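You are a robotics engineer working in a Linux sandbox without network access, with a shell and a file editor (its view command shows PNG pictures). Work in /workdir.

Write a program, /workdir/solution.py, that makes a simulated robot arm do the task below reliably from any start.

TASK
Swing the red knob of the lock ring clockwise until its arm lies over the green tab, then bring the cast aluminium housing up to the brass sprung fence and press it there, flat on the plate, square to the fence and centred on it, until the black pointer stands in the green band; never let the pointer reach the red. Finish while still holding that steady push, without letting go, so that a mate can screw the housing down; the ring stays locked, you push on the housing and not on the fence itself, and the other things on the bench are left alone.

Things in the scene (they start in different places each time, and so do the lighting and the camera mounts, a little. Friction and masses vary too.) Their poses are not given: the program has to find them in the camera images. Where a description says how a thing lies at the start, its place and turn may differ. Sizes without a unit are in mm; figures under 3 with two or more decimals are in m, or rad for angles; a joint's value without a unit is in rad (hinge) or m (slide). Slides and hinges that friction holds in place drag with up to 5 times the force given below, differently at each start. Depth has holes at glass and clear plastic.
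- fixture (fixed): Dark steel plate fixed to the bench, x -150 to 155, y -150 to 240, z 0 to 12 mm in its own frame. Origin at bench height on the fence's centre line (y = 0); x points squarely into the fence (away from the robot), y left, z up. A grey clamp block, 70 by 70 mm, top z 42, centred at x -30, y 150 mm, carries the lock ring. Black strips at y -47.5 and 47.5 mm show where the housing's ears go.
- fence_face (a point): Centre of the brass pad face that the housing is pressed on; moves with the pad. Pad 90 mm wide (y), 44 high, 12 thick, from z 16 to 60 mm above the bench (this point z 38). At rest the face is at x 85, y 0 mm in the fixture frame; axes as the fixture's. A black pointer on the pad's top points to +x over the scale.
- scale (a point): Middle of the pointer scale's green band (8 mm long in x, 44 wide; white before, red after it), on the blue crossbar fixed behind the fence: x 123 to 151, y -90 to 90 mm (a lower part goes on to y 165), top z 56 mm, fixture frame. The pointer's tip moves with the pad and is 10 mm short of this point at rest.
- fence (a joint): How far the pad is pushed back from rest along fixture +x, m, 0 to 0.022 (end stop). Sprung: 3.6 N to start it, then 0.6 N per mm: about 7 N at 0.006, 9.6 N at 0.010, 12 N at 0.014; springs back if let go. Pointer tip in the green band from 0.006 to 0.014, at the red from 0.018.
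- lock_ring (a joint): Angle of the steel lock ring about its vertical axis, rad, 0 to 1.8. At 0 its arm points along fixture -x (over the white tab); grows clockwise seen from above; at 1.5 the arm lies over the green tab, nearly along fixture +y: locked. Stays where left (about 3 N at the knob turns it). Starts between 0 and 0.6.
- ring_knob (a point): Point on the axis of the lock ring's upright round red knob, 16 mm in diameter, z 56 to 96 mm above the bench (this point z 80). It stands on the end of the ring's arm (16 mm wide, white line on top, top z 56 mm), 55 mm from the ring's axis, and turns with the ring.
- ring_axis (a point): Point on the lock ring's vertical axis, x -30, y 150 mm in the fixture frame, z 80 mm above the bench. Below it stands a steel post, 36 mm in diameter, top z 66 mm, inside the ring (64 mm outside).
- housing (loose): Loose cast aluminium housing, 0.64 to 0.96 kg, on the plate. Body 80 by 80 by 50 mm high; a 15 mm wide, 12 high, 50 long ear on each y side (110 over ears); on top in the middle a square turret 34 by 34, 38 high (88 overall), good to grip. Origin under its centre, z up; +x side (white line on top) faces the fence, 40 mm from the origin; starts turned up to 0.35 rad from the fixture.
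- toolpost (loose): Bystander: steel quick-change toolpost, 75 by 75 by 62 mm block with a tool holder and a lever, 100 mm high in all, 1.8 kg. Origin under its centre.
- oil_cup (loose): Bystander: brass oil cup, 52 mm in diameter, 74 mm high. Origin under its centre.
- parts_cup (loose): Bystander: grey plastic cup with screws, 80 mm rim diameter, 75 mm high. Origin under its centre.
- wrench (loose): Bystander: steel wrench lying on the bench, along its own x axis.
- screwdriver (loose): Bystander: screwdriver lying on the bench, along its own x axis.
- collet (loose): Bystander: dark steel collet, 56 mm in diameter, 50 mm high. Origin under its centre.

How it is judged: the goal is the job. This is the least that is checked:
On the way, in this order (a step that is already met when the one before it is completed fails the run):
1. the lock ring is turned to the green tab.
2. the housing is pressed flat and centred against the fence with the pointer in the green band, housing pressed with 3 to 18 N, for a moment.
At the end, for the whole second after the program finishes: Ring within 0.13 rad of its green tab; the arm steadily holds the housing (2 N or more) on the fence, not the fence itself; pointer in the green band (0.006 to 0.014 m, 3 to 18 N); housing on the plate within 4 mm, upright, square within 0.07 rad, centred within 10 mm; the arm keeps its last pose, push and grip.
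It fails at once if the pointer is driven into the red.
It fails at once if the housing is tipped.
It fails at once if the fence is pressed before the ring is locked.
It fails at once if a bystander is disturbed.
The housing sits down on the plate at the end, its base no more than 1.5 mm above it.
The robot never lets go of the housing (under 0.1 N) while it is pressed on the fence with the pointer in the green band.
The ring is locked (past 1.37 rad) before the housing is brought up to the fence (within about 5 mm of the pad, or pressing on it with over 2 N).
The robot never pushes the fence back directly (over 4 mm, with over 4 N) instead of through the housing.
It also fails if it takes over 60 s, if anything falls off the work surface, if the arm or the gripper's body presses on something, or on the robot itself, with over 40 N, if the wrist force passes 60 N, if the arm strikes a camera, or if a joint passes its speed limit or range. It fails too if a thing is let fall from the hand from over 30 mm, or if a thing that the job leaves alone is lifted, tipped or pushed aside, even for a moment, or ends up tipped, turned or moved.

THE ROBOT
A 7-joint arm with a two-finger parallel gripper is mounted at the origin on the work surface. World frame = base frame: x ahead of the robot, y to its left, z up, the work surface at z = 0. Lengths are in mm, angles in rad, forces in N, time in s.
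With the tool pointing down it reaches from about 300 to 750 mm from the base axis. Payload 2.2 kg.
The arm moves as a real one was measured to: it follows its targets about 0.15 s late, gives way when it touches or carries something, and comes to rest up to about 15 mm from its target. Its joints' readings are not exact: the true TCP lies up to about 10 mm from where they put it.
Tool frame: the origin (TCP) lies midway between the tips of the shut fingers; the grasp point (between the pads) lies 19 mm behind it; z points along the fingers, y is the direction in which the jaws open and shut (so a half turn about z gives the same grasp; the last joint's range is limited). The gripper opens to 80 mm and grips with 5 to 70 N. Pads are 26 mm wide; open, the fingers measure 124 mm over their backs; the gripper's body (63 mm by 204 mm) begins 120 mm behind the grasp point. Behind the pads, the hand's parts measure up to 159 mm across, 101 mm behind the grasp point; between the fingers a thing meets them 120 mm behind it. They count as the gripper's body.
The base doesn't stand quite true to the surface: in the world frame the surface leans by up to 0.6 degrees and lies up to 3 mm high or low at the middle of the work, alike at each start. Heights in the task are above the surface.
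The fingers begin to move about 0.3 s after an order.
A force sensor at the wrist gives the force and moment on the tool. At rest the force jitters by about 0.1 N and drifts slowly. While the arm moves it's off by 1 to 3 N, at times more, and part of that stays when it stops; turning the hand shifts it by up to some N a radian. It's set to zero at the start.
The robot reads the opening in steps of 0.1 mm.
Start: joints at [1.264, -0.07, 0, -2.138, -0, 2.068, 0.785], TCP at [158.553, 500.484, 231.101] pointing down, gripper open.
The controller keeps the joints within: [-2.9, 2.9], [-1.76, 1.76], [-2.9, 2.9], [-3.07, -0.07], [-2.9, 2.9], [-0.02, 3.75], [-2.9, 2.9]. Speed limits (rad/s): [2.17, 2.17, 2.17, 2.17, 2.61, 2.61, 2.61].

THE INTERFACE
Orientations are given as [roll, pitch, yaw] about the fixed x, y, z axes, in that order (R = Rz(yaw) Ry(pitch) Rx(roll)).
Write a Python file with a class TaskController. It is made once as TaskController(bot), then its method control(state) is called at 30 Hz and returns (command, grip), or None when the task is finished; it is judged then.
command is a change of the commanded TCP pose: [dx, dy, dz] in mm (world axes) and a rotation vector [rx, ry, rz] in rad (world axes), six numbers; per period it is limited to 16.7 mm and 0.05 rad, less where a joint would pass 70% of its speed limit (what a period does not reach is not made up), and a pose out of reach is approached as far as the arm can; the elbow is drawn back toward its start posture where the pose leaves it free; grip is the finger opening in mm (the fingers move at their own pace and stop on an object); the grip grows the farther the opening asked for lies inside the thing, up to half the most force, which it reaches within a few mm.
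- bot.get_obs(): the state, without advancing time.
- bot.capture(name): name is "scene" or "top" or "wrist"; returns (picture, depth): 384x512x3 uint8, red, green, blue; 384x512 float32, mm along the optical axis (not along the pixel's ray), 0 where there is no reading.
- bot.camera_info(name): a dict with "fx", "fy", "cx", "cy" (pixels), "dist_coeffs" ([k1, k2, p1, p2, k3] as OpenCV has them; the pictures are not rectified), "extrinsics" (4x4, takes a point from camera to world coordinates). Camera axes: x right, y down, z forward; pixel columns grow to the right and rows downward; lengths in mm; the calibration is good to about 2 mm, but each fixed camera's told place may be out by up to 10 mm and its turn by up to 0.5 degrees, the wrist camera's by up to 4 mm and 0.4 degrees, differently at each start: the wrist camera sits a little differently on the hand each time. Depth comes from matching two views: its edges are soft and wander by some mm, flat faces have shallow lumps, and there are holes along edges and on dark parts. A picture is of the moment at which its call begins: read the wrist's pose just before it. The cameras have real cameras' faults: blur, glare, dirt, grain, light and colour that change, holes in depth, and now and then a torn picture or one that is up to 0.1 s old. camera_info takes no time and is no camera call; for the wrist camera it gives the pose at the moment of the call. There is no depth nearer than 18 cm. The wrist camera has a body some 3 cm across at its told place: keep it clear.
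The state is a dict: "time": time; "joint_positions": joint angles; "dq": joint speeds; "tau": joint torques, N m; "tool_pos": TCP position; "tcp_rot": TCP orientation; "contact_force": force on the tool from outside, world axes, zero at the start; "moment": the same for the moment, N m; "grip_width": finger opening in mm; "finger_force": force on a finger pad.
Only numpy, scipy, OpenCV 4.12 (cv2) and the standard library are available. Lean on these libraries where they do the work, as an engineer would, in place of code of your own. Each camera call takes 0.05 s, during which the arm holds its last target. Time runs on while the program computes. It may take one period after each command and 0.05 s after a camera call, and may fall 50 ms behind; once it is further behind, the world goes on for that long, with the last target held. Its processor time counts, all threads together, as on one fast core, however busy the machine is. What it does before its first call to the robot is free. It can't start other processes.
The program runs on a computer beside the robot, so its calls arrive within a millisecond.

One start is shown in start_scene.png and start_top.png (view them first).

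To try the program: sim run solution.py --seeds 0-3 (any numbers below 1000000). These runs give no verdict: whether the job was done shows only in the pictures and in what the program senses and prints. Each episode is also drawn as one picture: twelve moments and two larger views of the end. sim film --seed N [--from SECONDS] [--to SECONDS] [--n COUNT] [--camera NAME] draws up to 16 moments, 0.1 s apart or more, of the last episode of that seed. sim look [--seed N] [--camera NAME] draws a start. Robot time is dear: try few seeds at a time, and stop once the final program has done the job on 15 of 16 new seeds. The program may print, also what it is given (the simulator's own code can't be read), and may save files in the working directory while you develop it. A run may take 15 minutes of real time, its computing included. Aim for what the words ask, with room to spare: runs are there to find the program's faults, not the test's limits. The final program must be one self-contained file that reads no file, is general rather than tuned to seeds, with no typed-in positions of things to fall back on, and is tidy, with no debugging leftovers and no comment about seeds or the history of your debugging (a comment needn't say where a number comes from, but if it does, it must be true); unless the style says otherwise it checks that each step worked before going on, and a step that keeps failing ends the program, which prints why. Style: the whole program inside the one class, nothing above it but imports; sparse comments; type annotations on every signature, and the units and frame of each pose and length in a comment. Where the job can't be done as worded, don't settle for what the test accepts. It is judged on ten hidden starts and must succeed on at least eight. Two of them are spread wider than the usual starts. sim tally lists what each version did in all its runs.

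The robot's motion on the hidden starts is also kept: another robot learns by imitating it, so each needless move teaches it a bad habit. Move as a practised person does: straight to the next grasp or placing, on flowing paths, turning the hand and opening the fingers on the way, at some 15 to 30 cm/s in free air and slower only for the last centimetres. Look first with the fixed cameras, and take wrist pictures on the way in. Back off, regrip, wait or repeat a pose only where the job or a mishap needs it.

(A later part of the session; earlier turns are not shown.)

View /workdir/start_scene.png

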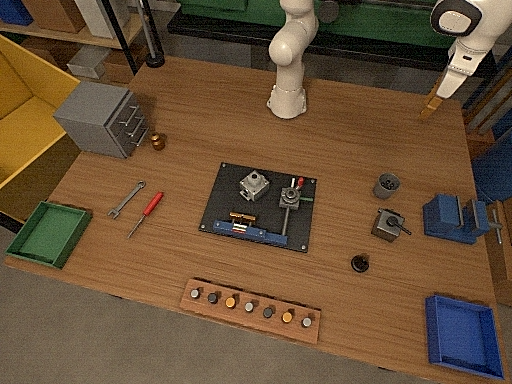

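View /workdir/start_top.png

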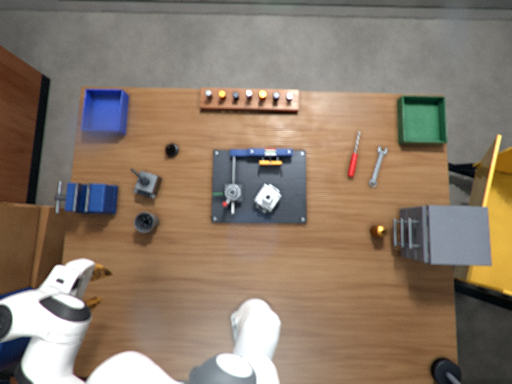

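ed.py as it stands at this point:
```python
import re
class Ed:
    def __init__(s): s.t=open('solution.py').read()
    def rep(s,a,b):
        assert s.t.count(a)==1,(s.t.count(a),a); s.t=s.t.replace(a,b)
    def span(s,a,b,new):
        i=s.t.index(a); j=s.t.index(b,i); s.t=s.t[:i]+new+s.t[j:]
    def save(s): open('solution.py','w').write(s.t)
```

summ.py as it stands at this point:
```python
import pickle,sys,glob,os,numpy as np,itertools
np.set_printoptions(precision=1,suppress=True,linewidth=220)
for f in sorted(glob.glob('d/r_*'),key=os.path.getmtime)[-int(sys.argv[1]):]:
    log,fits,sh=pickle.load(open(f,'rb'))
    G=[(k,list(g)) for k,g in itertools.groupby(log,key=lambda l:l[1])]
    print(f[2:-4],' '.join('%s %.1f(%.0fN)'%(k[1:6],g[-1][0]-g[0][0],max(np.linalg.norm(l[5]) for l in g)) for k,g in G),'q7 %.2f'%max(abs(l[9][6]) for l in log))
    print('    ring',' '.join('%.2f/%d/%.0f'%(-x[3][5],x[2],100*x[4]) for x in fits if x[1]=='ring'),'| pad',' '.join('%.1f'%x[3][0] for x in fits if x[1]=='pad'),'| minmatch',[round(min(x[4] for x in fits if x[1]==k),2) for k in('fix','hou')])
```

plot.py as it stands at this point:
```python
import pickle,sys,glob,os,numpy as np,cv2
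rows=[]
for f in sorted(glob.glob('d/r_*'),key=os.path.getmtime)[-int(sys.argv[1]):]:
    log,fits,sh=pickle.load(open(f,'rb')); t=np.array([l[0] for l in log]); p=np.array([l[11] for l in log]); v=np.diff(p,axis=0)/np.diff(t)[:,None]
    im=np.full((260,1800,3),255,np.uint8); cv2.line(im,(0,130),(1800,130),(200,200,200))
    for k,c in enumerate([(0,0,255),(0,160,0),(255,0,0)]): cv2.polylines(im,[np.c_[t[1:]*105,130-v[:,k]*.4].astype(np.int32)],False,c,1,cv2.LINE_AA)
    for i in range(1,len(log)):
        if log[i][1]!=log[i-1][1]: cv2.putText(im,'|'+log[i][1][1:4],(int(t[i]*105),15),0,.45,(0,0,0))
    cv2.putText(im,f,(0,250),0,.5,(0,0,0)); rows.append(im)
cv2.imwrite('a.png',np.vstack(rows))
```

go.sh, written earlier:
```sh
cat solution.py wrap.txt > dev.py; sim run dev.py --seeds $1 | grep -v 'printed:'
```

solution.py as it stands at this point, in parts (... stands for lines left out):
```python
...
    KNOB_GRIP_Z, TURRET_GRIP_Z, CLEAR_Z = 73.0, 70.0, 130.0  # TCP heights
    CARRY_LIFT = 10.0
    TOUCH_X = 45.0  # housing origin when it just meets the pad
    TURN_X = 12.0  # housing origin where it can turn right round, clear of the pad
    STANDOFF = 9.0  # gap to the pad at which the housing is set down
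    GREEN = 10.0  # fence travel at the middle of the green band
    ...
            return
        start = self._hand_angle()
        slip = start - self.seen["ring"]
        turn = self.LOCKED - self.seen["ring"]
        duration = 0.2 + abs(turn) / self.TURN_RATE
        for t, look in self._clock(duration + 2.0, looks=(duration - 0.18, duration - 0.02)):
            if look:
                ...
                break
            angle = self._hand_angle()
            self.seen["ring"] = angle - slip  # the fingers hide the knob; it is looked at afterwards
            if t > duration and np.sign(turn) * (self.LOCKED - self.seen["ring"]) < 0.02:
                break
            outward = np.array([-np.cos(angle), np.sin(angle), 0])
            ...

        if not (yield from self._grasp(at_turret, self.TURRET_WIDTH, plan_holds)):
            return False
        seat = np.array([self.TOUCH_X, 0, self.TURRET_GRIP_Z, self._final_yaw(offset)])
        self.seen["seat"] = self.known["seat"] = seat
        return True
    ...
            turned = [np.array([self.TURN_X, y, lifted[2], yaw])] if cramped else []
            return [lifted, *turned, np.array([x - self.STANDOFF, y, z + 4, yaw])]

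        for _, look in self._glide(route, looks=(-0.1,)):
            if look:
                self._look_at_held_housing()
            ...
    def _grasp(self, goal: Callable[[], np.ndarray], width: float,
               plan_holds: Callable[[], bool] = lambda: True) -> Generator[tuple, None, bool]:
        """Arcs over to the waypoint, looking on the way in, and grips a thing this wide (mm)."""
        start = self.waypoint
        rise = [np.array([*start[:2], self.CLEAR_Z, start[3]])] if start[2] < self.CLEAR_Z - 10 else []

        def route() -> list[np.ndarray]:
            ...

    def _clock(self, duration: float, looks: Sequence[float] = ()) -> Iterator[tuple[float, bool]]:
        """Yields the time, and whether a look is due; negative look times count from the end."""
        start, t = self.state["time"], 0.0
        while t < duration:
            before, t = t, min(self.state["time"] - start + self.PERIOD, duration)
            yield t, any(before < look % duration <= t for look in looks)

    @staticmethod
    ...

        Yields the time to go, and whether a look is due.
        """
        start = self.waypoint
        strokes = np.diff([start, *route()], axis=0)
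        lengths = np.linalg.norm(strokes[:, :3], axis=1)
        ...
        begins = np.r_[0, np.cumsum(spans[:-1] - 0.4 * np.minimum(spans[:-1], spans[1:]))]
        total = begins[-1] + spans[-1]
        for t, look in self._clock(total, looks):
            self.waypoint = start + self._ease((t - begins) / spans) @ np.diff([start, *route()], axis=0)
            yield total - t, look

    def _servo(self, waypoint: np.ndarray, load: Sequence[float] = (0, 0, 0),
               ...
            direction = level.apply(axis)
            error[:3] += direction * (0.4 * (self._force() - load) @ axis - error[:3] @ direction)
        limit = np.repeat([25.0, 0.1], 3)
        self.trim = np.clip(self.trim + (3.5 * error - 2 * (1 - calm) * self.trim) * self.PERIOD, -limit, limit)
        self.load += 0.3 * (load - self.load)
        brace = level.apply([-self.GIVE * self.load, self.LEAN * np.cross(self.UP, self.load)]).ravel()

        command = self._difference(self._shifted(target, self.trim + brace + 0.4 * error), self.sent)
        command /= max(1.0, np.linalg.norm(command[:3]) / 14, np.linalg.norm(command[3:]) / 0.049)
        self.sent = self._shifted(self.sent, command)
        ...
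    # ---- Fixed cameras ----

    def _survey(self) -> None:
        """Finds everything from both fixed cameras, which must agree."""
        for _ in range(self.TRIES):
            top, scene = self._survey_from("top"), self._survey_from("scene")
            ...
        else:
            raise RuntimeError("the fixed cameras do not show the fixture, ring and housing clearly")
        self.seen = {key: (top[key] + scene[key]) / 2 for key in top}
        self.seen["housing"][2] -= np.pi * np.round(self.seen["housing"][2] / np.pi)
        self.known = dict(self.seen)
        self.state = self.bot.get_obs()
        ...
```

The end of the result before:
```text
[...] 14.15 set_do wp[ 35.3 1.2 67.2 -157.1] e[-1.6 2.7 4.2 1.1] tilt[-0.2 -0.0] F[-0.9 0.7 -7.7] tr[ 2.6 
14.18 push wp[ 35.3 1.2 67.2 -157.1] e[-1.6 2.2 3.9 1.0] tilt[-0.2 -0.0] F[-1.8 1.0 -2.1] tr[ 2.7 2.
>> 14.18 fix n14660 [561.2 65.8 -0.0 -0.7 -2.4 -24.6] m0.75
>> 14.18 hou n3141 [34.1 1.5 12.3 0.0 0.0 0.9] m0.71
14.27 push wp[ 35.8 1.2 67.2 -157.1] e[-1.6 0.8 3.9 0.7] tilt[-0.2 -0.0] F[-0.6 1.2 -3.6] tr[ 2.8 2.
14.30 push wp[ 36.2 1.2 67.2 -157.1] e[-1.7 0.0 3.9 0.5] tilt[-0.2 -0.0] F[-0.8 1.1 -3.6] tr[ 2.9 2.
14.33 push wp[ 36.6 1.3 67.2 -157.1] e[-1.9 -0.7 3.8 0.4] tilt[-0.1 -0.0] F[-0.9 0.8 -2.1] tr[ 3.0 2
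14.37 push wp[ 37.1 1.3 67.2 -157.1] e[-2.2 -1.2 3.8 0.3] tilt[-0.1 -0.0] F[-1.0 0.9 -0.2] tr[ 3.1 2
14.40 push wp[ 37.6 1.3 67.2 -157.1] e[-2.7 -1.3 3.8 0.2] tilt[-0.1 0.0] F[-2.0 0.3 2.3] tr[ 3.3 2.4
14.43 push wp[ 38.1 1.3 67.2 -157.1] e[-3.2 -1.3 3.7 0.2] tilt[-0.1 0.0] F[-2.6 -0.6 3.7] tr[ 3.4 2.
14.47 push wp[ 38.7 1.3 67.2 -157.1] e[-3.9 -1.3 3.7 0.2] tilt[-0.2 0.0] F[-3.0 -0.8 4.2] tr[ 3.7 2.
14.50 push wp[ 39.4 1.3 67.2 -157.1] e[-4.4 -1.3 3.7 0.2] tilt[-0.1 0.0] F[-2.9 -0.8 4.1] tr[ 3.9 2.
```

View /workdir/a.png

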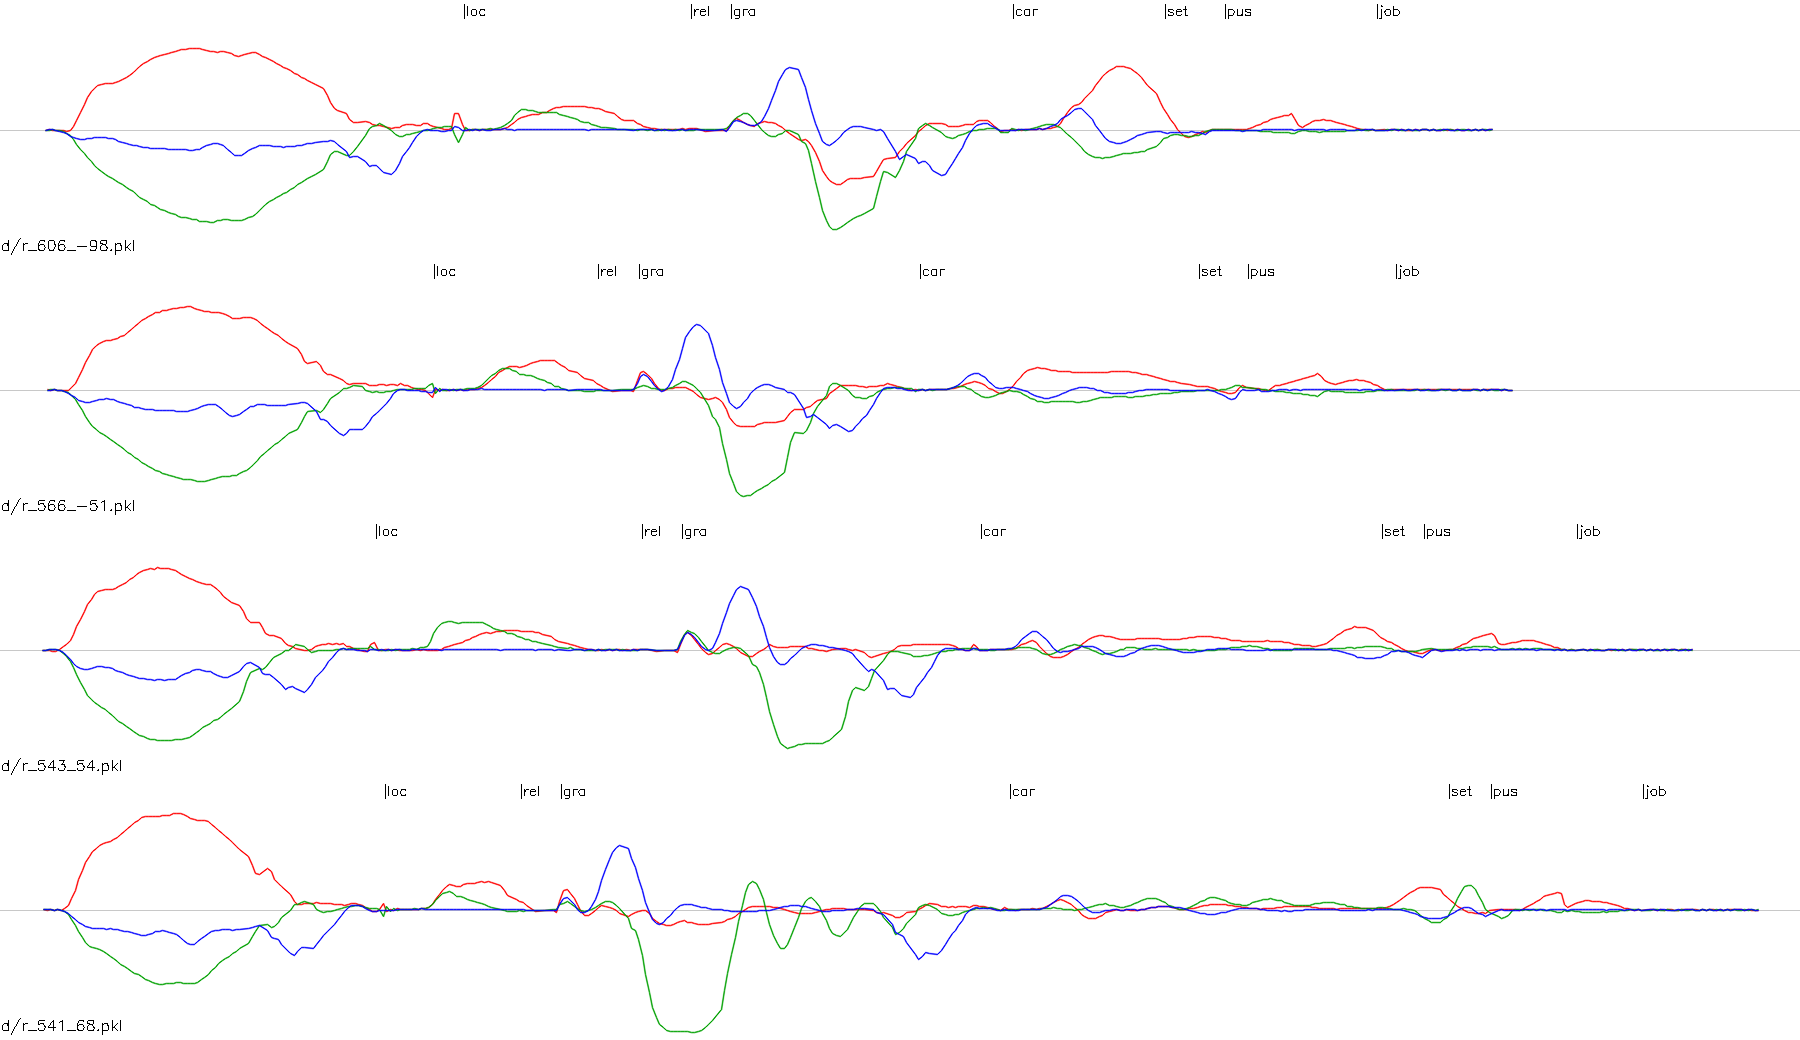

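```bash
cd /workdir; python3 - <<'E'
from ed import Ed
e=Ed()
e.rep("self.trim + brace + 0.4 * error","self.trim + brace")
e.rep("3.5 * error","3 * error")
e.rep("TURN_X = 12.0","TURN_X = 10.0")
e.rep("looks=(-0.1,)","looks=(-2.0, -1.3, -0.7, -0.1)")
e.rep('''        start, t = self.state["time"], 0.0
''','''        start, t = self.state["time"], 0.0
        looks = [look if look > 0 else duration + look for look in looks]
''')
e.rep("look % duration <= t","look <= t")
e.rep('''            if t > duration and np.sign(turn) * (self.LOCKED - self.seen["ring"]) < 0.02:''','''            shortfall = np.sign(turn) * (self.LOCKED - self.seen["ring"])
            if t > duration and shortfall < np.interp(t - duration, [0, 0.4], [0.02, 0.05]):''')
e.rep('''        turn = self.LOCKED - self.seen["ring"]
''','''        turn = 1.02 * (self.LOCKED - self.seen["ring"])  # the ring's drag leaves it a little short
''')
e.rep('''        start = self.waypoint
        strokes =''','''        # Speed left over from a route that was broken off is run out gently.
        run_out = 0.4
        coast = np.r_[(self.velocity[:3] @ self._matrix(self.known["fixture"]))[:2], 0, 0] * run_out / 2
        start = self.waypoint + coast
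        strokes =''')
e.rep('''            self.waypoint = start + self._ease((t - begins) / spans) @ np.diff([start, *route()], axis=0)
''','''            done = self._ease((t - begins) / spans) @ np.diff([start, *route()], axis=0)
            self.waypoint = start + done - coast * max(1 - t / run_out, 0) ** 2
''')
e.span('        """Finds everything from both','        self.seen["housing"][2] -=','''        """Finds everything with the fixed cameras, taking pictures until two of them agree."""
        sightings: list[dict[str, Any]] = []
        for new in filter(None, map(self._survey_from, ("top", "scene") * self.TRIES)):
            if sightings:
                new["housing"][2] += np.pi * np.round((sightings[0]["housing"] - new["housing"])[2] / np.pi)
            alike = [old for old in sightings if (np.abs(old["housing"] - new["housing"]) < [12, 12, 0.25]).all()]
            if alike:
                break
            sightings.append(new)
        else:
            raise RuntimeError("the fixed cameras do not show the fixture, ring and housing clearly")
        self.seen = {key: (new[key] + alike[0][key]) / 2 for key in new}
''')
e.rep('''        seat = np.array([self.TOUCH_X, 0, self.TURRET''','''        if abs(self.front_odds) < 3:
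            print("The housing's white line is unclear; its front is a best guess")
        seat = np.array([self.TOUCH_X, 0, self.TURRET''')
e.save()
E
OMP_NUM_THREADS=1 python3 - <<'E'
import pickle,glob,numpy as np
from solution import TaskController as T
np.set_printoptions(precision=2,suppress=True)
class B:
    def get_obs(s): return s.d['st']
    def camera_info(s,n): return s.d[n][0]
    def capture(s,n): s.k+=1; c=s.d[n][1]; return c[(s.k//2)%len(c)]
b=B();t=None;o=[]
for f in sorted(glob.glob('d/s_*')):
    b.d=pickle.load(open(f,'rb')); b.k=-1; t=t or T(b); t._survey(); o.append('%d:%.2f/%.2f'%(b.k+1,t.seen['housing'][2],t.seen['ring']))
print(*o)
E
sh go.sh 11,100-102 | grep -v drawn; python3 summ.py 4; python3 plot.py 4; cat solution.py
```

View /workdir/a.png

```text
2:0.13/0.47 2:0.45/0.22 2:0.98/0.30 2:-1.23/0.33 2:-1.28/0.48 2:0.00/0.35 2:1.49/0.05 2:-0.88/0.51 2:-0.32/0.06 2:-0.64/0.32 2:-0.01/0.54 2:-0.69/0.05 2:-0.17/0.54 3:-0.12/0.29 2:-1.01/0.55 2:1.25/0.27 2:1.53/0.05 2:-0.51/0.41 2:1.28/0.26 2:0.02/0.23 2:-1.10/0.44 2:0.79/0.59 2:-0.78/0.04 2:-0.49/0.45 2:-1.43/0.45 2:1.55/0.34 2:-0.72/0.09 2:0.12/0.20 2:0.78/0.32 2:-1.48/0.02 2:1.48/0.28 2:0.95/0.59
seed 11: ran (18.19 s, 0.19 s of it while the program computed)
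  peaks (forces smoothed over 0.04 s; joint_speed as a share of its limit): {'wrist_N': 17.46, 'joint_speed': 0.58}
    Holding: ring at 1.51 rad, fence back 9.9 mm
    r_541_68 T 15.7 after: ('10.2', array([55.24,  0.49, 12.16,  0.  ,  0.  , -0.05])) F [-13.26  -1.97   8.33] seat [44.98  2.46 68.43 -1.57] h0 [  7.44 -47.98  -0.02] [-1, 1, 1, 1, 1, 1, -4, -9, -16, -24, -30]
seed 100: ran (15.87 s, 0.45 s of it while the program computed)
  peaks (forces smoothed over 0.04 s; joint_speed as a share of its limit): {'wrist_N': 15.74, 'joint_speed': 0.54}
    Holding: ring at 1.52 rad, fence back 9.9 mm
    r_577_-123 T 13.3 after: ('9.7', array([54.74,  2.09, 12.05,  0.  ,  0.  , -0.1 ])) F [-13.52   1.71   7.77] seat [43.93  0.06 69.74 -1.57] h0 [-15.46  17.77   1.5 ] [7, 18, 24, 33, 42, 46, 56, 58, 60, 76]
seed 101: ran (17.64 s, 0.51 s of it while the program computed)
  peaks (forces smoothed over 0.04 s; joint_speed as a share of its limit): {'wrist_N': 15.07, 'joint_speed': 0.64}
    Holding: ring at 1.52 rad, fence back 11.0 mm
    r_552_-155 T 15.2 after: ('10.6', array([55.63,  3.27, 12.01,  0.  ,  0.  , -0.66])) F [-13.95   3.03   6.96] seat [44.19 -1.25 73.22 -1.57] h0 [ -1.45 -27.89  -0.59] [-3, -6, -6, -10, -10, -11, -16, -20, -31, -35]
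seed 102: ran (16.07 s, 0.25 s of it while the program computed)
  peaks (forces smoothed over 0.04 s; joint_speed as a share of its limit): {'wrist_N': 16.6, 'joint_speed': 0.52}
    Holding: ring at 1.51 rad, fence back 8.8 mm
    r_490_-70 T 13.6 after: ('9.0', array([53.98,  0.02, 11.97,  0.  ,  0.  ,  0.43])) F [-12.51  -0.17   9.65] seat [48.42 -0.23 69.7   1.57] h0 [-29.06 -73.67   1.  ] [-2, -2, -2, -2, -2, -4, -8, -21, -28, -39]
4 run
r_577_-123 grasp 4.4(4N) lock_ 1.4(13N) relea 0.3(12N) grasp 2.7(3N) carry 2.4(7N) set_d 0.4(8N) push 1.5(15N) job 1.1(16N) q7 2.39
    ring 0.47/28/70 0.37/46/68 0.43/507/68 0.43/485/70 0.43/504/70 0.42/648/75 1.51/634/73 1.52/570/66 | pad 9.9 9.7 | minmatch [0.66, 0.56]
r_541_68 grasp 3.5(2N) lock_ 1.2(18N) relea 0.4(18N) grasp 4.2(3N) carry 4.2(7N) set_d 0.4(8N) push 1.5(15N) job 1.1(16N) q7 2.66
    ring 0.55/29/69 0.52/45/77 0.60/460/67 0.59/500/71 0.57/617/72 1.51/603/73 | pad 9.9 10.2 | minmatch [0.65, 0.55]
r_490_-70 grasp 3.7(4N) lock_ 1.2(10N) relea 0.3(10N) grasp 2.9(3N) carry 3.1(7N) set_d 0.6(9N) push 1.5(16N) job 1.1(16N) q7 1.16
    ring 0.60/27/72 0.54/31/63 0.61/442/68 0.61/493/72 0.61/597/74 1.51/627/71 | pad 8.8 9.0 | minmatch [0.65, 0.59]
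r_552_-155 grasp 4.5(7N) lock_ 1.2(14N) relea 0.3(14N) grasp 2.8(3N) carry 3.5(8N) set_d 0.4(8N) push 2.1(16N) job 1.1(16N) q7 2.06
    ring 0.61/22/71 0.58/35/65 0.58/407/66 0.59/523/66 0.59/538/67 0.58/638/73 1.52/653/69 | pad 8.7 11.0 10.6 | minmatch [0.66, 0.56]
from types import SimpleNamespace
from typing import Any, Callable, Generator, Iterator, Optional, Sequence

import cv2
import numpy as np
from scipy.optimize import least_squares
from scipy.spatial.transform import Rotation
from scipy.special import logsumexp


class TaskController:
    """Locks the ring, then holds the housing against the sprung fence.

    Units are mm, rad, N and s throughout.
    A pose is [x, y, z, rotation vector]; its frame is named where it is used.
    A waypoint is the TCP's [x, y, z, yaw] in the fixture frame, hand square to the plate.
    """

    # Upright prisms in each thing's own frame, mm: centre x, y; half size x, y; radius; top z.
    FIXTURE = np.array([
        (0, 0, 1e4, 1e4, 0, 0),  # bench
        (2.5, 45, 152.5, 195, 0, 12),  # plate
        (137, 127.5, 14, 37.5, 0, 40),  # low part of the crossbar
        (137, 0, 14, 90, 0, 56),  # crossbar
        (-30, 150, 35, 35, 0, 42),  # clamp block
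        (-30, 150, 0, 0, 32, 58),  # ring
        (-30, 150, 0, 0, 18, 66),  # post
    ])
    HOUSING = np.array([(0, 0, 40, 40, 0, 50), (0, 0, 25, 55, 0, 12), (0, 0, 17, 17, 0, 88)])
    RING_ARM = np.array([(-46, 0, 17, 8, 0, 56), (-55, 0, 0, 0, 8, 96)])
    PAD = np.array([(77, 0, 20, 45, 0, 60)])  # drawn out into the housing, which hides its face

    # Fixture frame, mm.
    UP = np.array([0.0, 0.0, 1.0])
    PLATE_Z = 12.0
    RING_AXIS = np.array([-30.0, 150.0])
    KNOB_RADIUS = 55.0  # from the ring's axis
    KNOB_GRIP_Z, TURRET_GRIP_Z, CLEAR_Z = 73.0, 70.0, 130.0  # TCP heights
    CARRY_LIFT = 10.0
    TOUCH_X = 45.0  # housing origin when it just meets the pad
    TURN_X = 10.0  # housing origin where it can turn right round, clear of the pad
    STANDOFF = 9.0  # gap to the pad at which the housing is set down
    GREEN = 10.0  # fence travel at the middle of the green band

    LOCKED = 1.5  # ring angle, rad
    KNOB_WIDTH, TURRET_WIDTH, JAW_MARGIN = 16.0, 34.0, 28.0  # mm across the jaws
    SPEED, TURN_RATE = 200.0, 0.9  # means over a stroke, mm/s and rad/s
    PERIOD = 1 / 30
    LAG = np.array([0.16] * 5 + [0.24])  # s by which each part of the pose trails its command
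    GIVE, LEAN = np.array([2.1, 1.8, 0.65]), 0.006  # how far the TCP yields: mm/N in x, y, z; rad/N
    WEIGHT = 8.0  # of the housing, nominal, N
    DOWN_FORCE = 4.0  # keeps it flat on the plate, N
    TRIES = 3

    # Height map of the bench, world frame: corner and cell size in mm, shape in cells.
    MAP_CORNER, MAP_CELL, MAP_SHAPE = np.array([0.0, -700.0]), 5.0, (220, 280)

    def __init__(self, bot: Any) -> None:
        self.bot = bot
        self.sample = np.random.default_rng(0).random((384, 512)) < 0.08
        self.templates = {yaw: self._template(yaw) for yaw in np.arange(-1.0, 1.01, 0.05)}
        self.rays = {name: self._rays(name) for name in ("top", "scene", "wrist")}
        self.state = bot.get_obs()
        # fixture: pose, world frame; housing: [x, y, yaw], fixture frame; ring: angle;
        # seat: the waypoint at which the held housing just meets the pad.
        self.seen: dict[str, Any] = {}
        self.known: dict[str, Any] = {}  # eases toward self.seen, so that paths bend smoothly
        self.doubt = 100.0  # variance of the fixture's place, mm^2
        # The housing's shape repeats every half turn; only its white line tells front from back.
        self.front_odds = 0.0  # log odds that the line is on the side its yaw points to
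        self.backward = False
        self.waypoint = np.zeros(4)
        self.velocity = np.zeros(6)  # of the TCP, mm/s and rad/s, world frame
        self.sent = self._tool_pose()  # commanded pose, world frame
        self.expected = self.sent.copy()  # where the lagging arm should be, world frame
        self.trim = np.zeros(6)  # pose offset that cancels joint friction, world frame
        self.load = np.zeros(3)  # force that the hand is braced against, fixture frame
        self.free_force = np.zeros(3)  # wrist reading with an empty hand, world frame
        self.grip = float(self.state["grip_width"])
        self.steps = self._job()

    def control(self, state: dict) -> Optional[tuple[np.ndarray, float]]:
        self.state = state
        try:
            return next(self.steps, None)
        except RuntimeError as reason:
            print(f"Stopped: {reason}")
            return None

    # ---- The job ----

    def _job(self) -> Iterator[tuple]:
        self._survey()
        for _ in range(self.TRIES + 1):
            if not self._ring_locked():
                yield from self._lock_ring()
            if self._ring_locked() and (yield from self._grasp_housing()):
                break
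        else:
            raise RuntimeError("the housing could not be gripped by its turret" if self._ring_locked()
                               else "the ring could not be turned to the green tab")
        yield from self._carry_housing()
        yield from self._set_down()
        yield from self._press()

    def _ring_locked(self) -> bool:
        return abs(self.seen["ring"] - self.LOCKED) < 0.1

    def _lock_ring(self) -> Iterator[tuple]:
        if not (yield from self._grasp(lambda: self._at_knob(self.known["ring"]), self.KNOB_WIDTH)):
            return
        start = self._hand_angle()
        slip = start - self.seen["ring"]
        turn = 1.02 * (self.LOCKED - self.seen["ring"])  # the ring's drag leaves it a little short
        duration = 0.2 + abs(turn) / self.TURN_RATE
        for t, look in self._clock(duration + 2.0, looks=(duration - 0.18, duration - 0.02)):
            if look:
                self._look_around()
            if not self._holding(self.KNOB_WIDTH):
                break
            angle = self._hand_angle()
            self.seen["ring"] = angle - slip  # the fingers hide the knob; it is looked at afterwards
            shortfall = np.sign(turn) * (self.LOCKED - self.seen["ring"])
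            if t > duration and shortfall < np.interp(t - duration, [0, 0.4], [0.02, 0.05]):
                break
            outward = np.array([-np.cos(angle), np.sin(angle), 0])
            onward = np.cross(outward, self.UP)
            drag = 0.7 * np.clip(self._force() @ onward, -22, 22) * onward
            yield self._servo(self._at_knob(start + turn * self._ease(t / duration)), drag,
                              soft=(outward, self.UP))
        yield from self._release()

    def _hand_angle(self) -> float:
        """Ring angle at which the knob would be at the TCP."""
        x, y = self._tool_waypoint(self.seen["fixture"])[:2] - self.RING_AXIS
        return float(np.arctan2(y, -x))

    def _at_knob(self, angle: float) -> np.ndarray:
        """Waypoint on the knob at this ring angle, the jaws closing along the ring's arm."""
        xy = self.RING_AXIS + self.KNOB_RADIUS * np.array([-np.cos(angle), np.sin(angle)])
        return np.array([*xy, self.KNOB_GRIP_Z, np.pi / 2 - angle])

    def _grasp_housing(self) -> Generator[tuple, None, bool]:
        offset, backward = self._plan_grip(), self.backward

        def at_turret() -> np.ndarray:
            x, y, yaw = self.known["housing"]
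            return np.array([x, y, self.TURRET_GRIP_Z, yaw + offset])

        def plan_holds() -> bool:
            return self._ring_locked() and (self.backward == backward or self._plan_grip() == offset)

        if not (yield from self._grasp(at_turret, self.TURRET_WIDTH, plan_holds)):
            return False
        if abs(self.front_odds) < 3:
            print("The housing's white line is unclear; its front is a best guess")
        seat = np.array([self.TOUCH_X, 0, self.TURRET_GRIP_Z, self._final_yaw(offset)])
        self.seen["seat"] = self.known["seat"] = seat
        return True

    def _final_yaw(self, offset: float) -> float:
        """Hand yaw (fixture frame) that puts the white line at the fence, gripping at this offset."""
        return (offset + np.pi * self.backward + np.pi) % (2 * np.pi) - np.pi

    def _plan_grip(self) -> float:
        """Hand yaw relative to the housing that needs least turning and suits the last joint."""
        fixture, (x, y, yaw) = self.seen["fixture"], self.seen["housing"]
        places = self._out_of(fixture, np.array([[x, y, 0], [self.TOUCH_X, 0, 0]]))
        mid_range = np.pi / 4 + np.arctan2(places[:, 1], places[:, 0]) - fixture[5]

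        def cost(offset: float) -> float:
            first, last = yaw + offset, self._final_yaw(offset)
            excess = max(np.abs(mid_range - [first, last]).max() - 2.7, 0)
            blind = abs(last) > 2  # the camera would face away from the fence
            return abs(first - self.waypoint[3]) + abs(last - first) + 0.3 * abs(last) + 100 * (excess + blind)

        return min(np.arange(-3, 5) * np.pi / 2, key=cost)

    def _carry_housing(self) -> Iterator[tuple]:
        lifted = self.waypoint + [0, 0, self.CARRY_LIFT, 0]
        ahead, _, _, turn = self.seen["seat"] - lifted
        cramped = ahead - self.STANDOFF < 35 * abs(turn)  # a corner would sweep into the pad

        def route() -> list[np.ndarray]:
            x, y, z, yaw = self.known["seat"]
            turned = [np.array([self.TURN_X, y, lifted[2], yaw])] if cramped else []
            return [lifted, *turned, np.array([x - self.STANDOFF, y, z + 4, yaw])]

        for _, look in self._glide(route, looks=(-2.0, -1.3, -0.7, -0.1)):
            if look:
                self._look_at_held_housing()
            yield self._servo(self.waypoint, (0, 0, -self.WEIGHT))
        if not self._holding(self.TURRET_WIDTH):
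            raise RuntimeError("the housing slipped out of the hand")

    def _set_down(self) -> Iterator[tuple]:
        height = self.waypoint[2]
        self.free_force = self.state["contact_force"] + self.WEIGHT * self.UP  # turning shifts the zero
        for t, _ in self._clock(1.5):
            x, y, _, yaw = self.known["seat"]
            yield self._servo(np.array([x - self.STANDOFF, y, height - 18 * t, yaw]), (0, 0, -self.WEIGHT))
            if self._force()[2] > -self.WEIGHT / 2:
                self._insist(self._look_at_held_housing)
                return
        raise RuntimeError("the housing did not meet the plate")

    def _press(self) -> Iterator[tuple]:
        yield from self._push(self.waypoint[0] - self.known["seat"][0], duration=1.2)
        for _ in range(2 * self.TRIES):
            view = self._insist(self._look_at_fence)
            if view is None:
                raise RuntimeError("the wrist camera cannot make out the fence")
            if not self._holding(self.TURRET_WIDTH):
                raise RuntimeError("the housing slipped out of the hand")
            travel, housing = view
            faults = np.array([travel - self.GREEN, housing[1], housing[2] - self.PLATE_Z, housing[5]])
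            force = self._force()
            if (np.abs(faults) < [2, 4, 1.0, 0.03]).all() and force[0] < -4 and force[2] > 0:
                print(f"Holding: ring at {self.seen['ring']:.2f} rad, fence back {travel:.1f} mm")
                return
            yield from self._push(self.GREEN, duration=0.3)
        raise RuntimeError("the housing does not settle flat and square in the green band")

    def _push(self, start: float, duration: float) -> Iterator[tuple]:
        """Slides the housing from this fence travel (mm, negative for a gap) to the green band."""
        def shortfall() -> float:
            return self.seen["seat"][0] + self.GREEN - self._tool_waypoint(self.seen["fixture"])[0]

        height, direction = self.waypoint[2], np.sign(shortfall())
        for t, _ in self._clock(duration + 1.5):
            travel = start + (self.GREEN - start) * self._ease(t / duration)
            x, y, _, yaw = self.known["seat"]
            if t > duration - 0.2 and direction * shortfall() < 1.0:
< truncated lines 260-408 >
...imeError("the fixed cameras do not show the fixture, ring and housing clearly")
        self.seen = {key: (new[key] + alike[0][key]) / 2 for key in new}
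        self.seen["housing"][2] -= np.pi * np.round(self.seen["housing"][2] / np.pi)
        self.known = dict(self.seen)
        self.state = self.bot.get_obs()
        self.waypoint = self._tool_waypoint(self.seen["fixture"])

    def _survey_from(self, camera: str) -> Optional[dict[str, Any]]:
        info = self.bot.camera_info(camera)
        depth = self.bot.capture(camera)[1]
        points = self._points(camera, info, depth, depth > 0)
        fixture = self._fit_fixture(points, self._find_fixture(points), noise=3.0)
        if fixture is None:
            return None
        local = self._into(fixture, points)
        x, y, z = local.T
        turret = local[(np.abs(x) < 150) & (y > -150) & (y < 100) & (z > 80) & (z < 115)]
        ring = self._fit_ring(local, noise=3.0)
        if len(turret) < 10 or ring is None:
            return None
        centre = np.median(turret[:, :2], axis=0)
        fits = [self._fit_housing(local, np.array([*centre, self.PLATE_Z, 0, 0, yaw]), (0, 1, 5), 3.0)
                for yaw in np.arange(4) * np.pi / 4]
        housing, match = max(fits, key=lambda fit: fit[1])
        return {"fixture": fixture, "ring": ring, "housing": housing[[0, 1, 5]]} if match > 0.5 else None

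    def _template(self, yaw: float) -> np.ndarray:
        """Height map of the fixture turned by yaw, centred on its origin."""
        cells = np.mgrid[-58:59, -58:59, 0:1].reshape(3, -1).T * self.MAP_CELL
        inside = self._outline_distance(self._into(np.array([0, 0, 0, 0, 0, yaw]), cells), self.FIXTURE) < 0
        return (inside * self.FIXTURE[:, 5:]).max(axis=0).reshape(117, 117).astype(np.float32)

    def _find_fixture(self, points: np.ndarray) -> np.ndarray:
        """Rough fixture pose from points, both in the world frame."""
        cells = np.floor((points[:, :2] - self.MAP_CORNER) / self.MAP_CELL).astype(int)
        keep = ((cells >= 0) & (cells < self.MAP_SHAPE)).all(axis=1) & (points[:, 2] < 120)
        index, size = np.ravel_multi_index(cells[keep].T, self.MAP_SHAPE), np.prod(self.MAP_SHAPE)
        total, count = (
            cv2.GaussianBlur(np.bincount(index, weights, size).reshape(self.MAP_SHAPE).astype(np.float32),
                             (0, 0), 0.7)
            for weights in (np.clip(points[keep, 2], -10, 60), None))
        heights, matches = total / (count + 1e-6), []
        for yaw, template in self.templates.items():
            _, score, _, (col, row) = cv2.minMaxLoc(cv2.matchTemplate(heights, template, cv2.TM_CCOEFF_NORMED))
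            xy = self.MAP_CORNER + self.MAP_CELL * (np.array([row, col]) + len(template) / 2)
            matches.append((score, *xy, 0, 0, 0, yaw))
        return np.array(max(matches)[1:])

    # ---- Wrist camera ----

    def _insist(self, look: Callable[[], Any]) -> Any:
        return next(filter(None, (look() for _ in range(self.TRIES))), None)

    def _wrist_view(self) -> Optional[SimpleNamespace]:
        """Locates the fixture afresh and returns what the picture shows, all in the fixture frame.

        points: a sample rich in edges; flats: all points away from edges;
        hand: the TCP's waypoint; camera: the camera's place.
        """
        self.state = self.bot.get_obs()
        info = self.bot.camera_info("wrist")
        depth = self.bot.capture("wrist")[1]
        window = np.ones((5, 5), np.uint8)
        far, near = cv2.dilate(depth, window), cv2.erode(np.where(depth > 0, depth, np.float32(1e5)), window)
        edge = far - near > 8
        sharp = np.where(far - near > 18, np.where(depth - near < far - depth, near, far), depth)
        points = self._points("wrist", info, sharp, (depth > 0) & (edge | self.sample))
        x, y, z = self._into(self._tool_pose(), points).T
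        fingers = (z < 5) & (np.abs(x) < 20) & (np.abs(np.abs(y) - self.state["grip_width"] / 2 - 10) < 14)
        points = points[~fingers]
        fixture = self._fit_fixture(points, self.seen["fixture"], noise=1.5)
        if fixture is None or np.linalg.norm((fixture - self.seen["fixture"])[:3]) > 50:
            return None
        self._note_fixture(fixture)
        return SimpleNamespace(
            points=self._into(fixture, points),
            flats=self._into(fixture, self._points("wrist", info, depth, (depth > 0) & ~edge)),
            hand=self._tool_waypoint(fixture),
            camera=self._into(fixture, np.asarray(info["extrinsics"])[:3, 3]))

    def _note_fixture(self, fixture: np.ndarray) -> None:
        """Blends in a sighting (world frame); it may be stale, so it counts less while the hand moves."""
        old, tool = self.seen["fixture"], self.state["tool_pos"]
        gain = self.doubt / (self.doubt + 0.5 + (0.04 * np.linalg.norm(self.velocity[:3])) ** 2)
        self.doubt = (1 - gain) * self.doubt + 6
        new = old + gain * (fixture - old) / [1, 1, 1, 1, 1, 1 + (self.velocity[5] / 0.15) ** 2]
        hand = (1 - gain) * self._into(old, tool) + gain * self._into(fixture, tool)
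        new[:3] += tool - self._out_of(new, hand)
        self.seen["fixture"] = new

    def _look_around(self) -> None:
        view = self._wrist_view()
        if view is None:
            return
        if np.linalg.norm(view.hand[:2] - self.RING_AXIS) < 100 and self.state["grip_width"] > 40:
            ring = self._fit_ring(view.points, noise=1.5, least=250)
            if ring is not None:
                self.seen["ring"] = ring
        if self.seen["ring"] > 1:  # until the hand has swung round, a finger hides the housing
            self._note_housing(view)

    def _note_housing(self, view: SimpleNamespace) -> None:
        x, y, yaw = self.seen["housing"]
        guess = np.array([x, y, self.PLATE_Z, 0, 0, yaw])
        housing, match = self._fit_housing(view.points, guess, (0, 1, 5), 1.5)
        if match < 0.5:
            return
        if np.linalg.norm(view.hand[:2] - [x, y]) < 100:
            self.seen["housing"] = housing[[0, 1, 5]]
        elif np.linalg.norm(housing[:2] - [x, y]) > 6 or abs(housing[5] - yaw) > 0.12:
            return
        top = self._into(housing, view.flats[np.abs(view.flats[:, 2] - self.PLATE_Z - self.HOUSING[0, 5]) < 4])
        self.front_odds += self._line_odds(top) - self._line_odds(top * [-1, -1, 1])
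        if abs(self.front_odds) > 1.5:
            self.backward = self.front_odds < 0

    @staticmethod
    def _line_odds(points: np.ndarray) -> float:
        """Log odds that these points on the body's top (housing frame) show the white line at +x.

        Glare mostly hides the line's colour, but it stands about 0.4 mm proud.
        """
        x, y, z = points[(np.abs(points[:, 0] - 28.5) < 8.5) & (np.abs(points[:, 1]) < 12)].T
        if min((y < -3).sum(), (np.abs(y) < 1.5).sum(), (y > 3).sum()) < 12:
            return 0.0
        shifts = np.linspace(-2, 2, 9)
        weights = np.exp(-0.5 * shifts ** 2)
        columns = np.c_[z, 0.4 * np.exp(-0.5 * ((y[:, None] - shifts) / 1.3) ** 2)]
        lumps = np.c_[np.ones_like(x), x, y, x * x, x * y, y * y]
        columns -= lumps @ np.linalg.lstsq(lumps, columns, rcond=None)[0]
        relief, ridges = columns[:, 0], columns[:, 1:]
        odds = (relief @ ridges - 0.5 * (ridges ** 2).sum(axis=0)) / max(relief.var(), 0.1)
        return float(logsumexp(odds, b=weights / weights.sum()))

    def _look_at_held_housing(self) -> bool:
        view = self._wrist_view()
        return view is not None and self._note_held_housing(view, travel=0.0) is not None

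    def _note_held_housing(self, view: SimpleNamespace, travel: float) -> Optional[np.ndarray]:
        """Updates the seat from how the housing sits in the jaws; returns its pose, fixture frame."""
        local, hand = view.points, view.hand
        seat, origin = self.seen["seat"], np.array([self.TOUCH_X, 0, self.PLATE_Z])
        guess = np.array([*hand[:3], 0, 0, hand[3] - seat[3]])  # the jaws keep it square to the hand
        guess[:3] = self._out_of(guess, origin - seat[:3])
        pressed = travel > 3
        if pressed:
            guess[0] = self.TOUCH_X + travel
        housing, match = self._fit_housing(local[local[:, 0] < 82 + travel], guess,
                                           (1, 2) if pressed else (0, 1, 2), 1.5)
        change = origin + self._into(housing, hand[:3]) - seat[:3]
        if match < 0.5 or np.abs(change).max() > 10:
            return None
        self.seen["seat"] = seat + [*change, 0]
        return housing

    def _look_at_fence(self) -> Optional[tuple[float, np.ndarray]]:
        """The fence's travel, read from the pad's back edge, and the housing's pose, fixture frame."""
        view = self._wrist_view()
        if view is None:
            return None
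        local, camera = view.points, view.camera
        # A ray that passes the pad's top level shows free space there as well as where it ends.
        pad_z, pad_back = self.PAD[0, 5], self.PAD[0, 0] + self.PAD[0, 2]
        crossing = camera + (local - camera) * (pad_z - camera[2]) / (local[:, 2:] - camera[2])
        x, y = crossing[:, 0], np.abs(crossing[:, 1])
        beside_pointer = (x > 92) & (x < 119) & (y > 6) & (y < 42)
        top, free = beside_pointer & (local[:, 2] > 52), beside_pointer & (local[:, 2] < 46)
        if min(top.sum(), free.sum()) < 15:
            return None
        gap = np.c_[np.minimum(x, local[:, 0])[free], y[free], np.full(free.sum(), self.PLATE_Z)]
        guess = np.array([np.percentile(x[top], 75) - pad_back, 0, 0, 0, 0, 0])
        pad, match = self._fit(np.r_[local[top], gap], self.PAD, guess, (0,), 1.5, floor=self.PLATE_Z)
        housing = self._note_held_housing(view, travel=pad[0]) if match > 0.5 else None
        return None if housing is None else (pad[0], housing)

    # ---- Fitting shapes to depth points ----

    def _rays(self, camera: str) -> np.ndarray:
        """Each pixel's ray at unit depth, camera frame."""
        info = self.bot.camera_info(camera)
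        matrix = np.array([[info["fx"], 0, info["cx"]], [0, info["fy"], info["cy"]], [0, 0, 1]])
        pixels = np.dstack(np.meshgrid(np.arange(512.0), np.arange(384.0))).reshape(-1, 1, 2)
        flat = cv2.undistortPointsIter(pixels, matrix, np.asarray(info["dist_coeffs"]), None, None,
                                       (cv2.TERM_CRITERIA_COUNT, 10, 0))
        return np.dstack([flat.reshape(384, 512, 2), np.ones((384, 512))])

    def _points(self, camera: str, info: dict, depth: np.ndarray, keep: np.ndarray) -> np.ndarray:
        """The kept pixels as points, world frame."""
        place = np.asarray(info["extrinsics"])
        return (self.rays[camera][keep] * depth[keep, None]) @ place[:3, :3].T + place[:3, 3]

    def _fit_fixture(self, points: np.ndarray, pose: np.ndarray, noise: float) -> Optional[np.ndarray]:
        """Refines the fixture's pose, world frame, on its fixed parts."""
        for scale in (6.0, noise):
            x, y, z = self._into(pose, points).T
            moving = (z > 20) & (x < 113) & (y < 100)
            keep = (np.abs(x) < 175) & (np.abs(y - 45) < 215) & (z < 75) & ~moving
            pose, match = self._fit(points[keep], self.FIXTURE, pose, range(6), scale)
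        return pose if match > 0.5 else None

    def _fit_ring(self, local: np.ndarray, noise: float, least: int = 8) -> Optional[float]:
        """Ring angle from points in the fixture frame."""
        offset = local[:, :2] - self.RING_AXIS
        radius, angle = np.hypot(*offset.T), np.arctan2(offset[:, 1], -offset[:, 0])
        keep = (radius > 38) & (radius < 72) & (np.abs(angle - 0.9) < 1.3) & (np.abs(local[:, 2] - 77) < 27)
        if keep.sum() < least:
            return None
        guess = np.array([*self.RING_AXIS, 0, 0, 0, -np.median(angle[keep])])
        pose, match = self._fit(local[keep], self.RING_ARM, guess, (5,), noise)
        return -pose[5] if match > 0.5 else None

    def _fit_housing(self, local: np.ndarray, pose: np.ndarray, free: Sequence[int],
                     noise: float) -> tuple[np.ndarray, float]:
        """Refines the housing's pose on points, both in the fixture frame."""
        keep = (np.hypot(*(local[:, :2] - pose[:2]).T) < 70) & (local[:, 2] > 6) & (local[:, 2] < pose[2] + 96)
        return self._fit(local[keep], self.HOUSING, pose, free, noise, floor=self.PLATE_Z)

    def _fit(self, points: np.ndarray, prisms: np.ndarray, pose: np.ndarray, free: Sequence[int],
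             noise: float, floor: float = -np.inf) -> tuple[np.ndarray, float]:
        """Lays the prisms on the points by the free parts of their pose; also rates the match, 0 to 1.

        The pose and the floor's height are in the points' frame; noise is their scatter in mm.
        """
        if len(points) < 8:
            return pose, 0.0
        points = points[::len(points) // 2000 + 1]
        steps = np.diag([1, 1, 1, 0.01, 0.01, 0.01])[list(free)] * 10

        def gaps(change: np.ndarray) -> np.ndarray:
            own = self._into(pose + change @ steps, points)
            side, top = self._outline_distance(own, prisms), own[:, 2] - prisms[:, 5:]
            return np.minimum(self._corner_distance(side, top).min(axis=0), points[:, 2] - floor)

        fit = least_squares(gaps, np.zeros(len(steps)), loss="cauchy", f_scale=noise, ftol=1e-3, max_nfev=12)
        return pose + fit.x @ steps, float(np.mean(1 / (1 + (fit.fun / noise) ** 2)))

    def _outline_distance(self, points: np.ndarray, prisms: np.ndarray) -> np.ndarray:
        """Signed distance in plan from each prism (rows) to each point (columns)."""
        x, y = (np.abs(points[:, i] - prisms[:, i, None]) - prisms[:, i + 2, None] for i in (0, 1))
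        return self._corner_distance(x, y) - prisms[:, 4, None]

    @staticmethod
    def _corner_distance(a: np.ndarray, b: np.ndarray) -> np.ndarray:
        """Signed distance to a square corner from those to its two faces."""
        return np.sqrt(np.maximum(a, 0) ** 2 + np.maximum(b, 0) ** 2) + np.minimum(np.maximum(a, b), 0)

    # ---- Poses ----

    @staticmethod
    def _matrix(pose: np.ndarray) -> np.ndarray:
        return Rotation.from_rotvec(pose[3:]).as_matrix()

    def _into(self, pose: np.ndarray, points: np.ndarray) -> np.ndarray:
        return (points - pose[:3]) @ self._matrix(pose)

    def _out_of(self, pose: np.ndarray, points: np.ndarray) -> np.ndarray:
        return points @ self._matrix(pose).T + pose[:3]

    @staticmethod
    def _shifted(pose: np.ndarray, change: np.ndarray) -> np.ndarray:
        turn = Rotation.from_rotvec(change[3:]) * Rotation.from_rotvec(pose[3:])
        return np.r_[pose[:3] + change[:3], turn.as_rotvec()]

    @staticmethod
    def _difference(pose: np.ndarray, origin: np.ndarray) -> np.ndarray:
        turn = Rotation.from_rotvec(pose[3:]) * Rotation.from_rotvec(origin[3:]).inv()
        return np.r_[pose[:3] - origin[:3], turn.as_rotvec()]
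```

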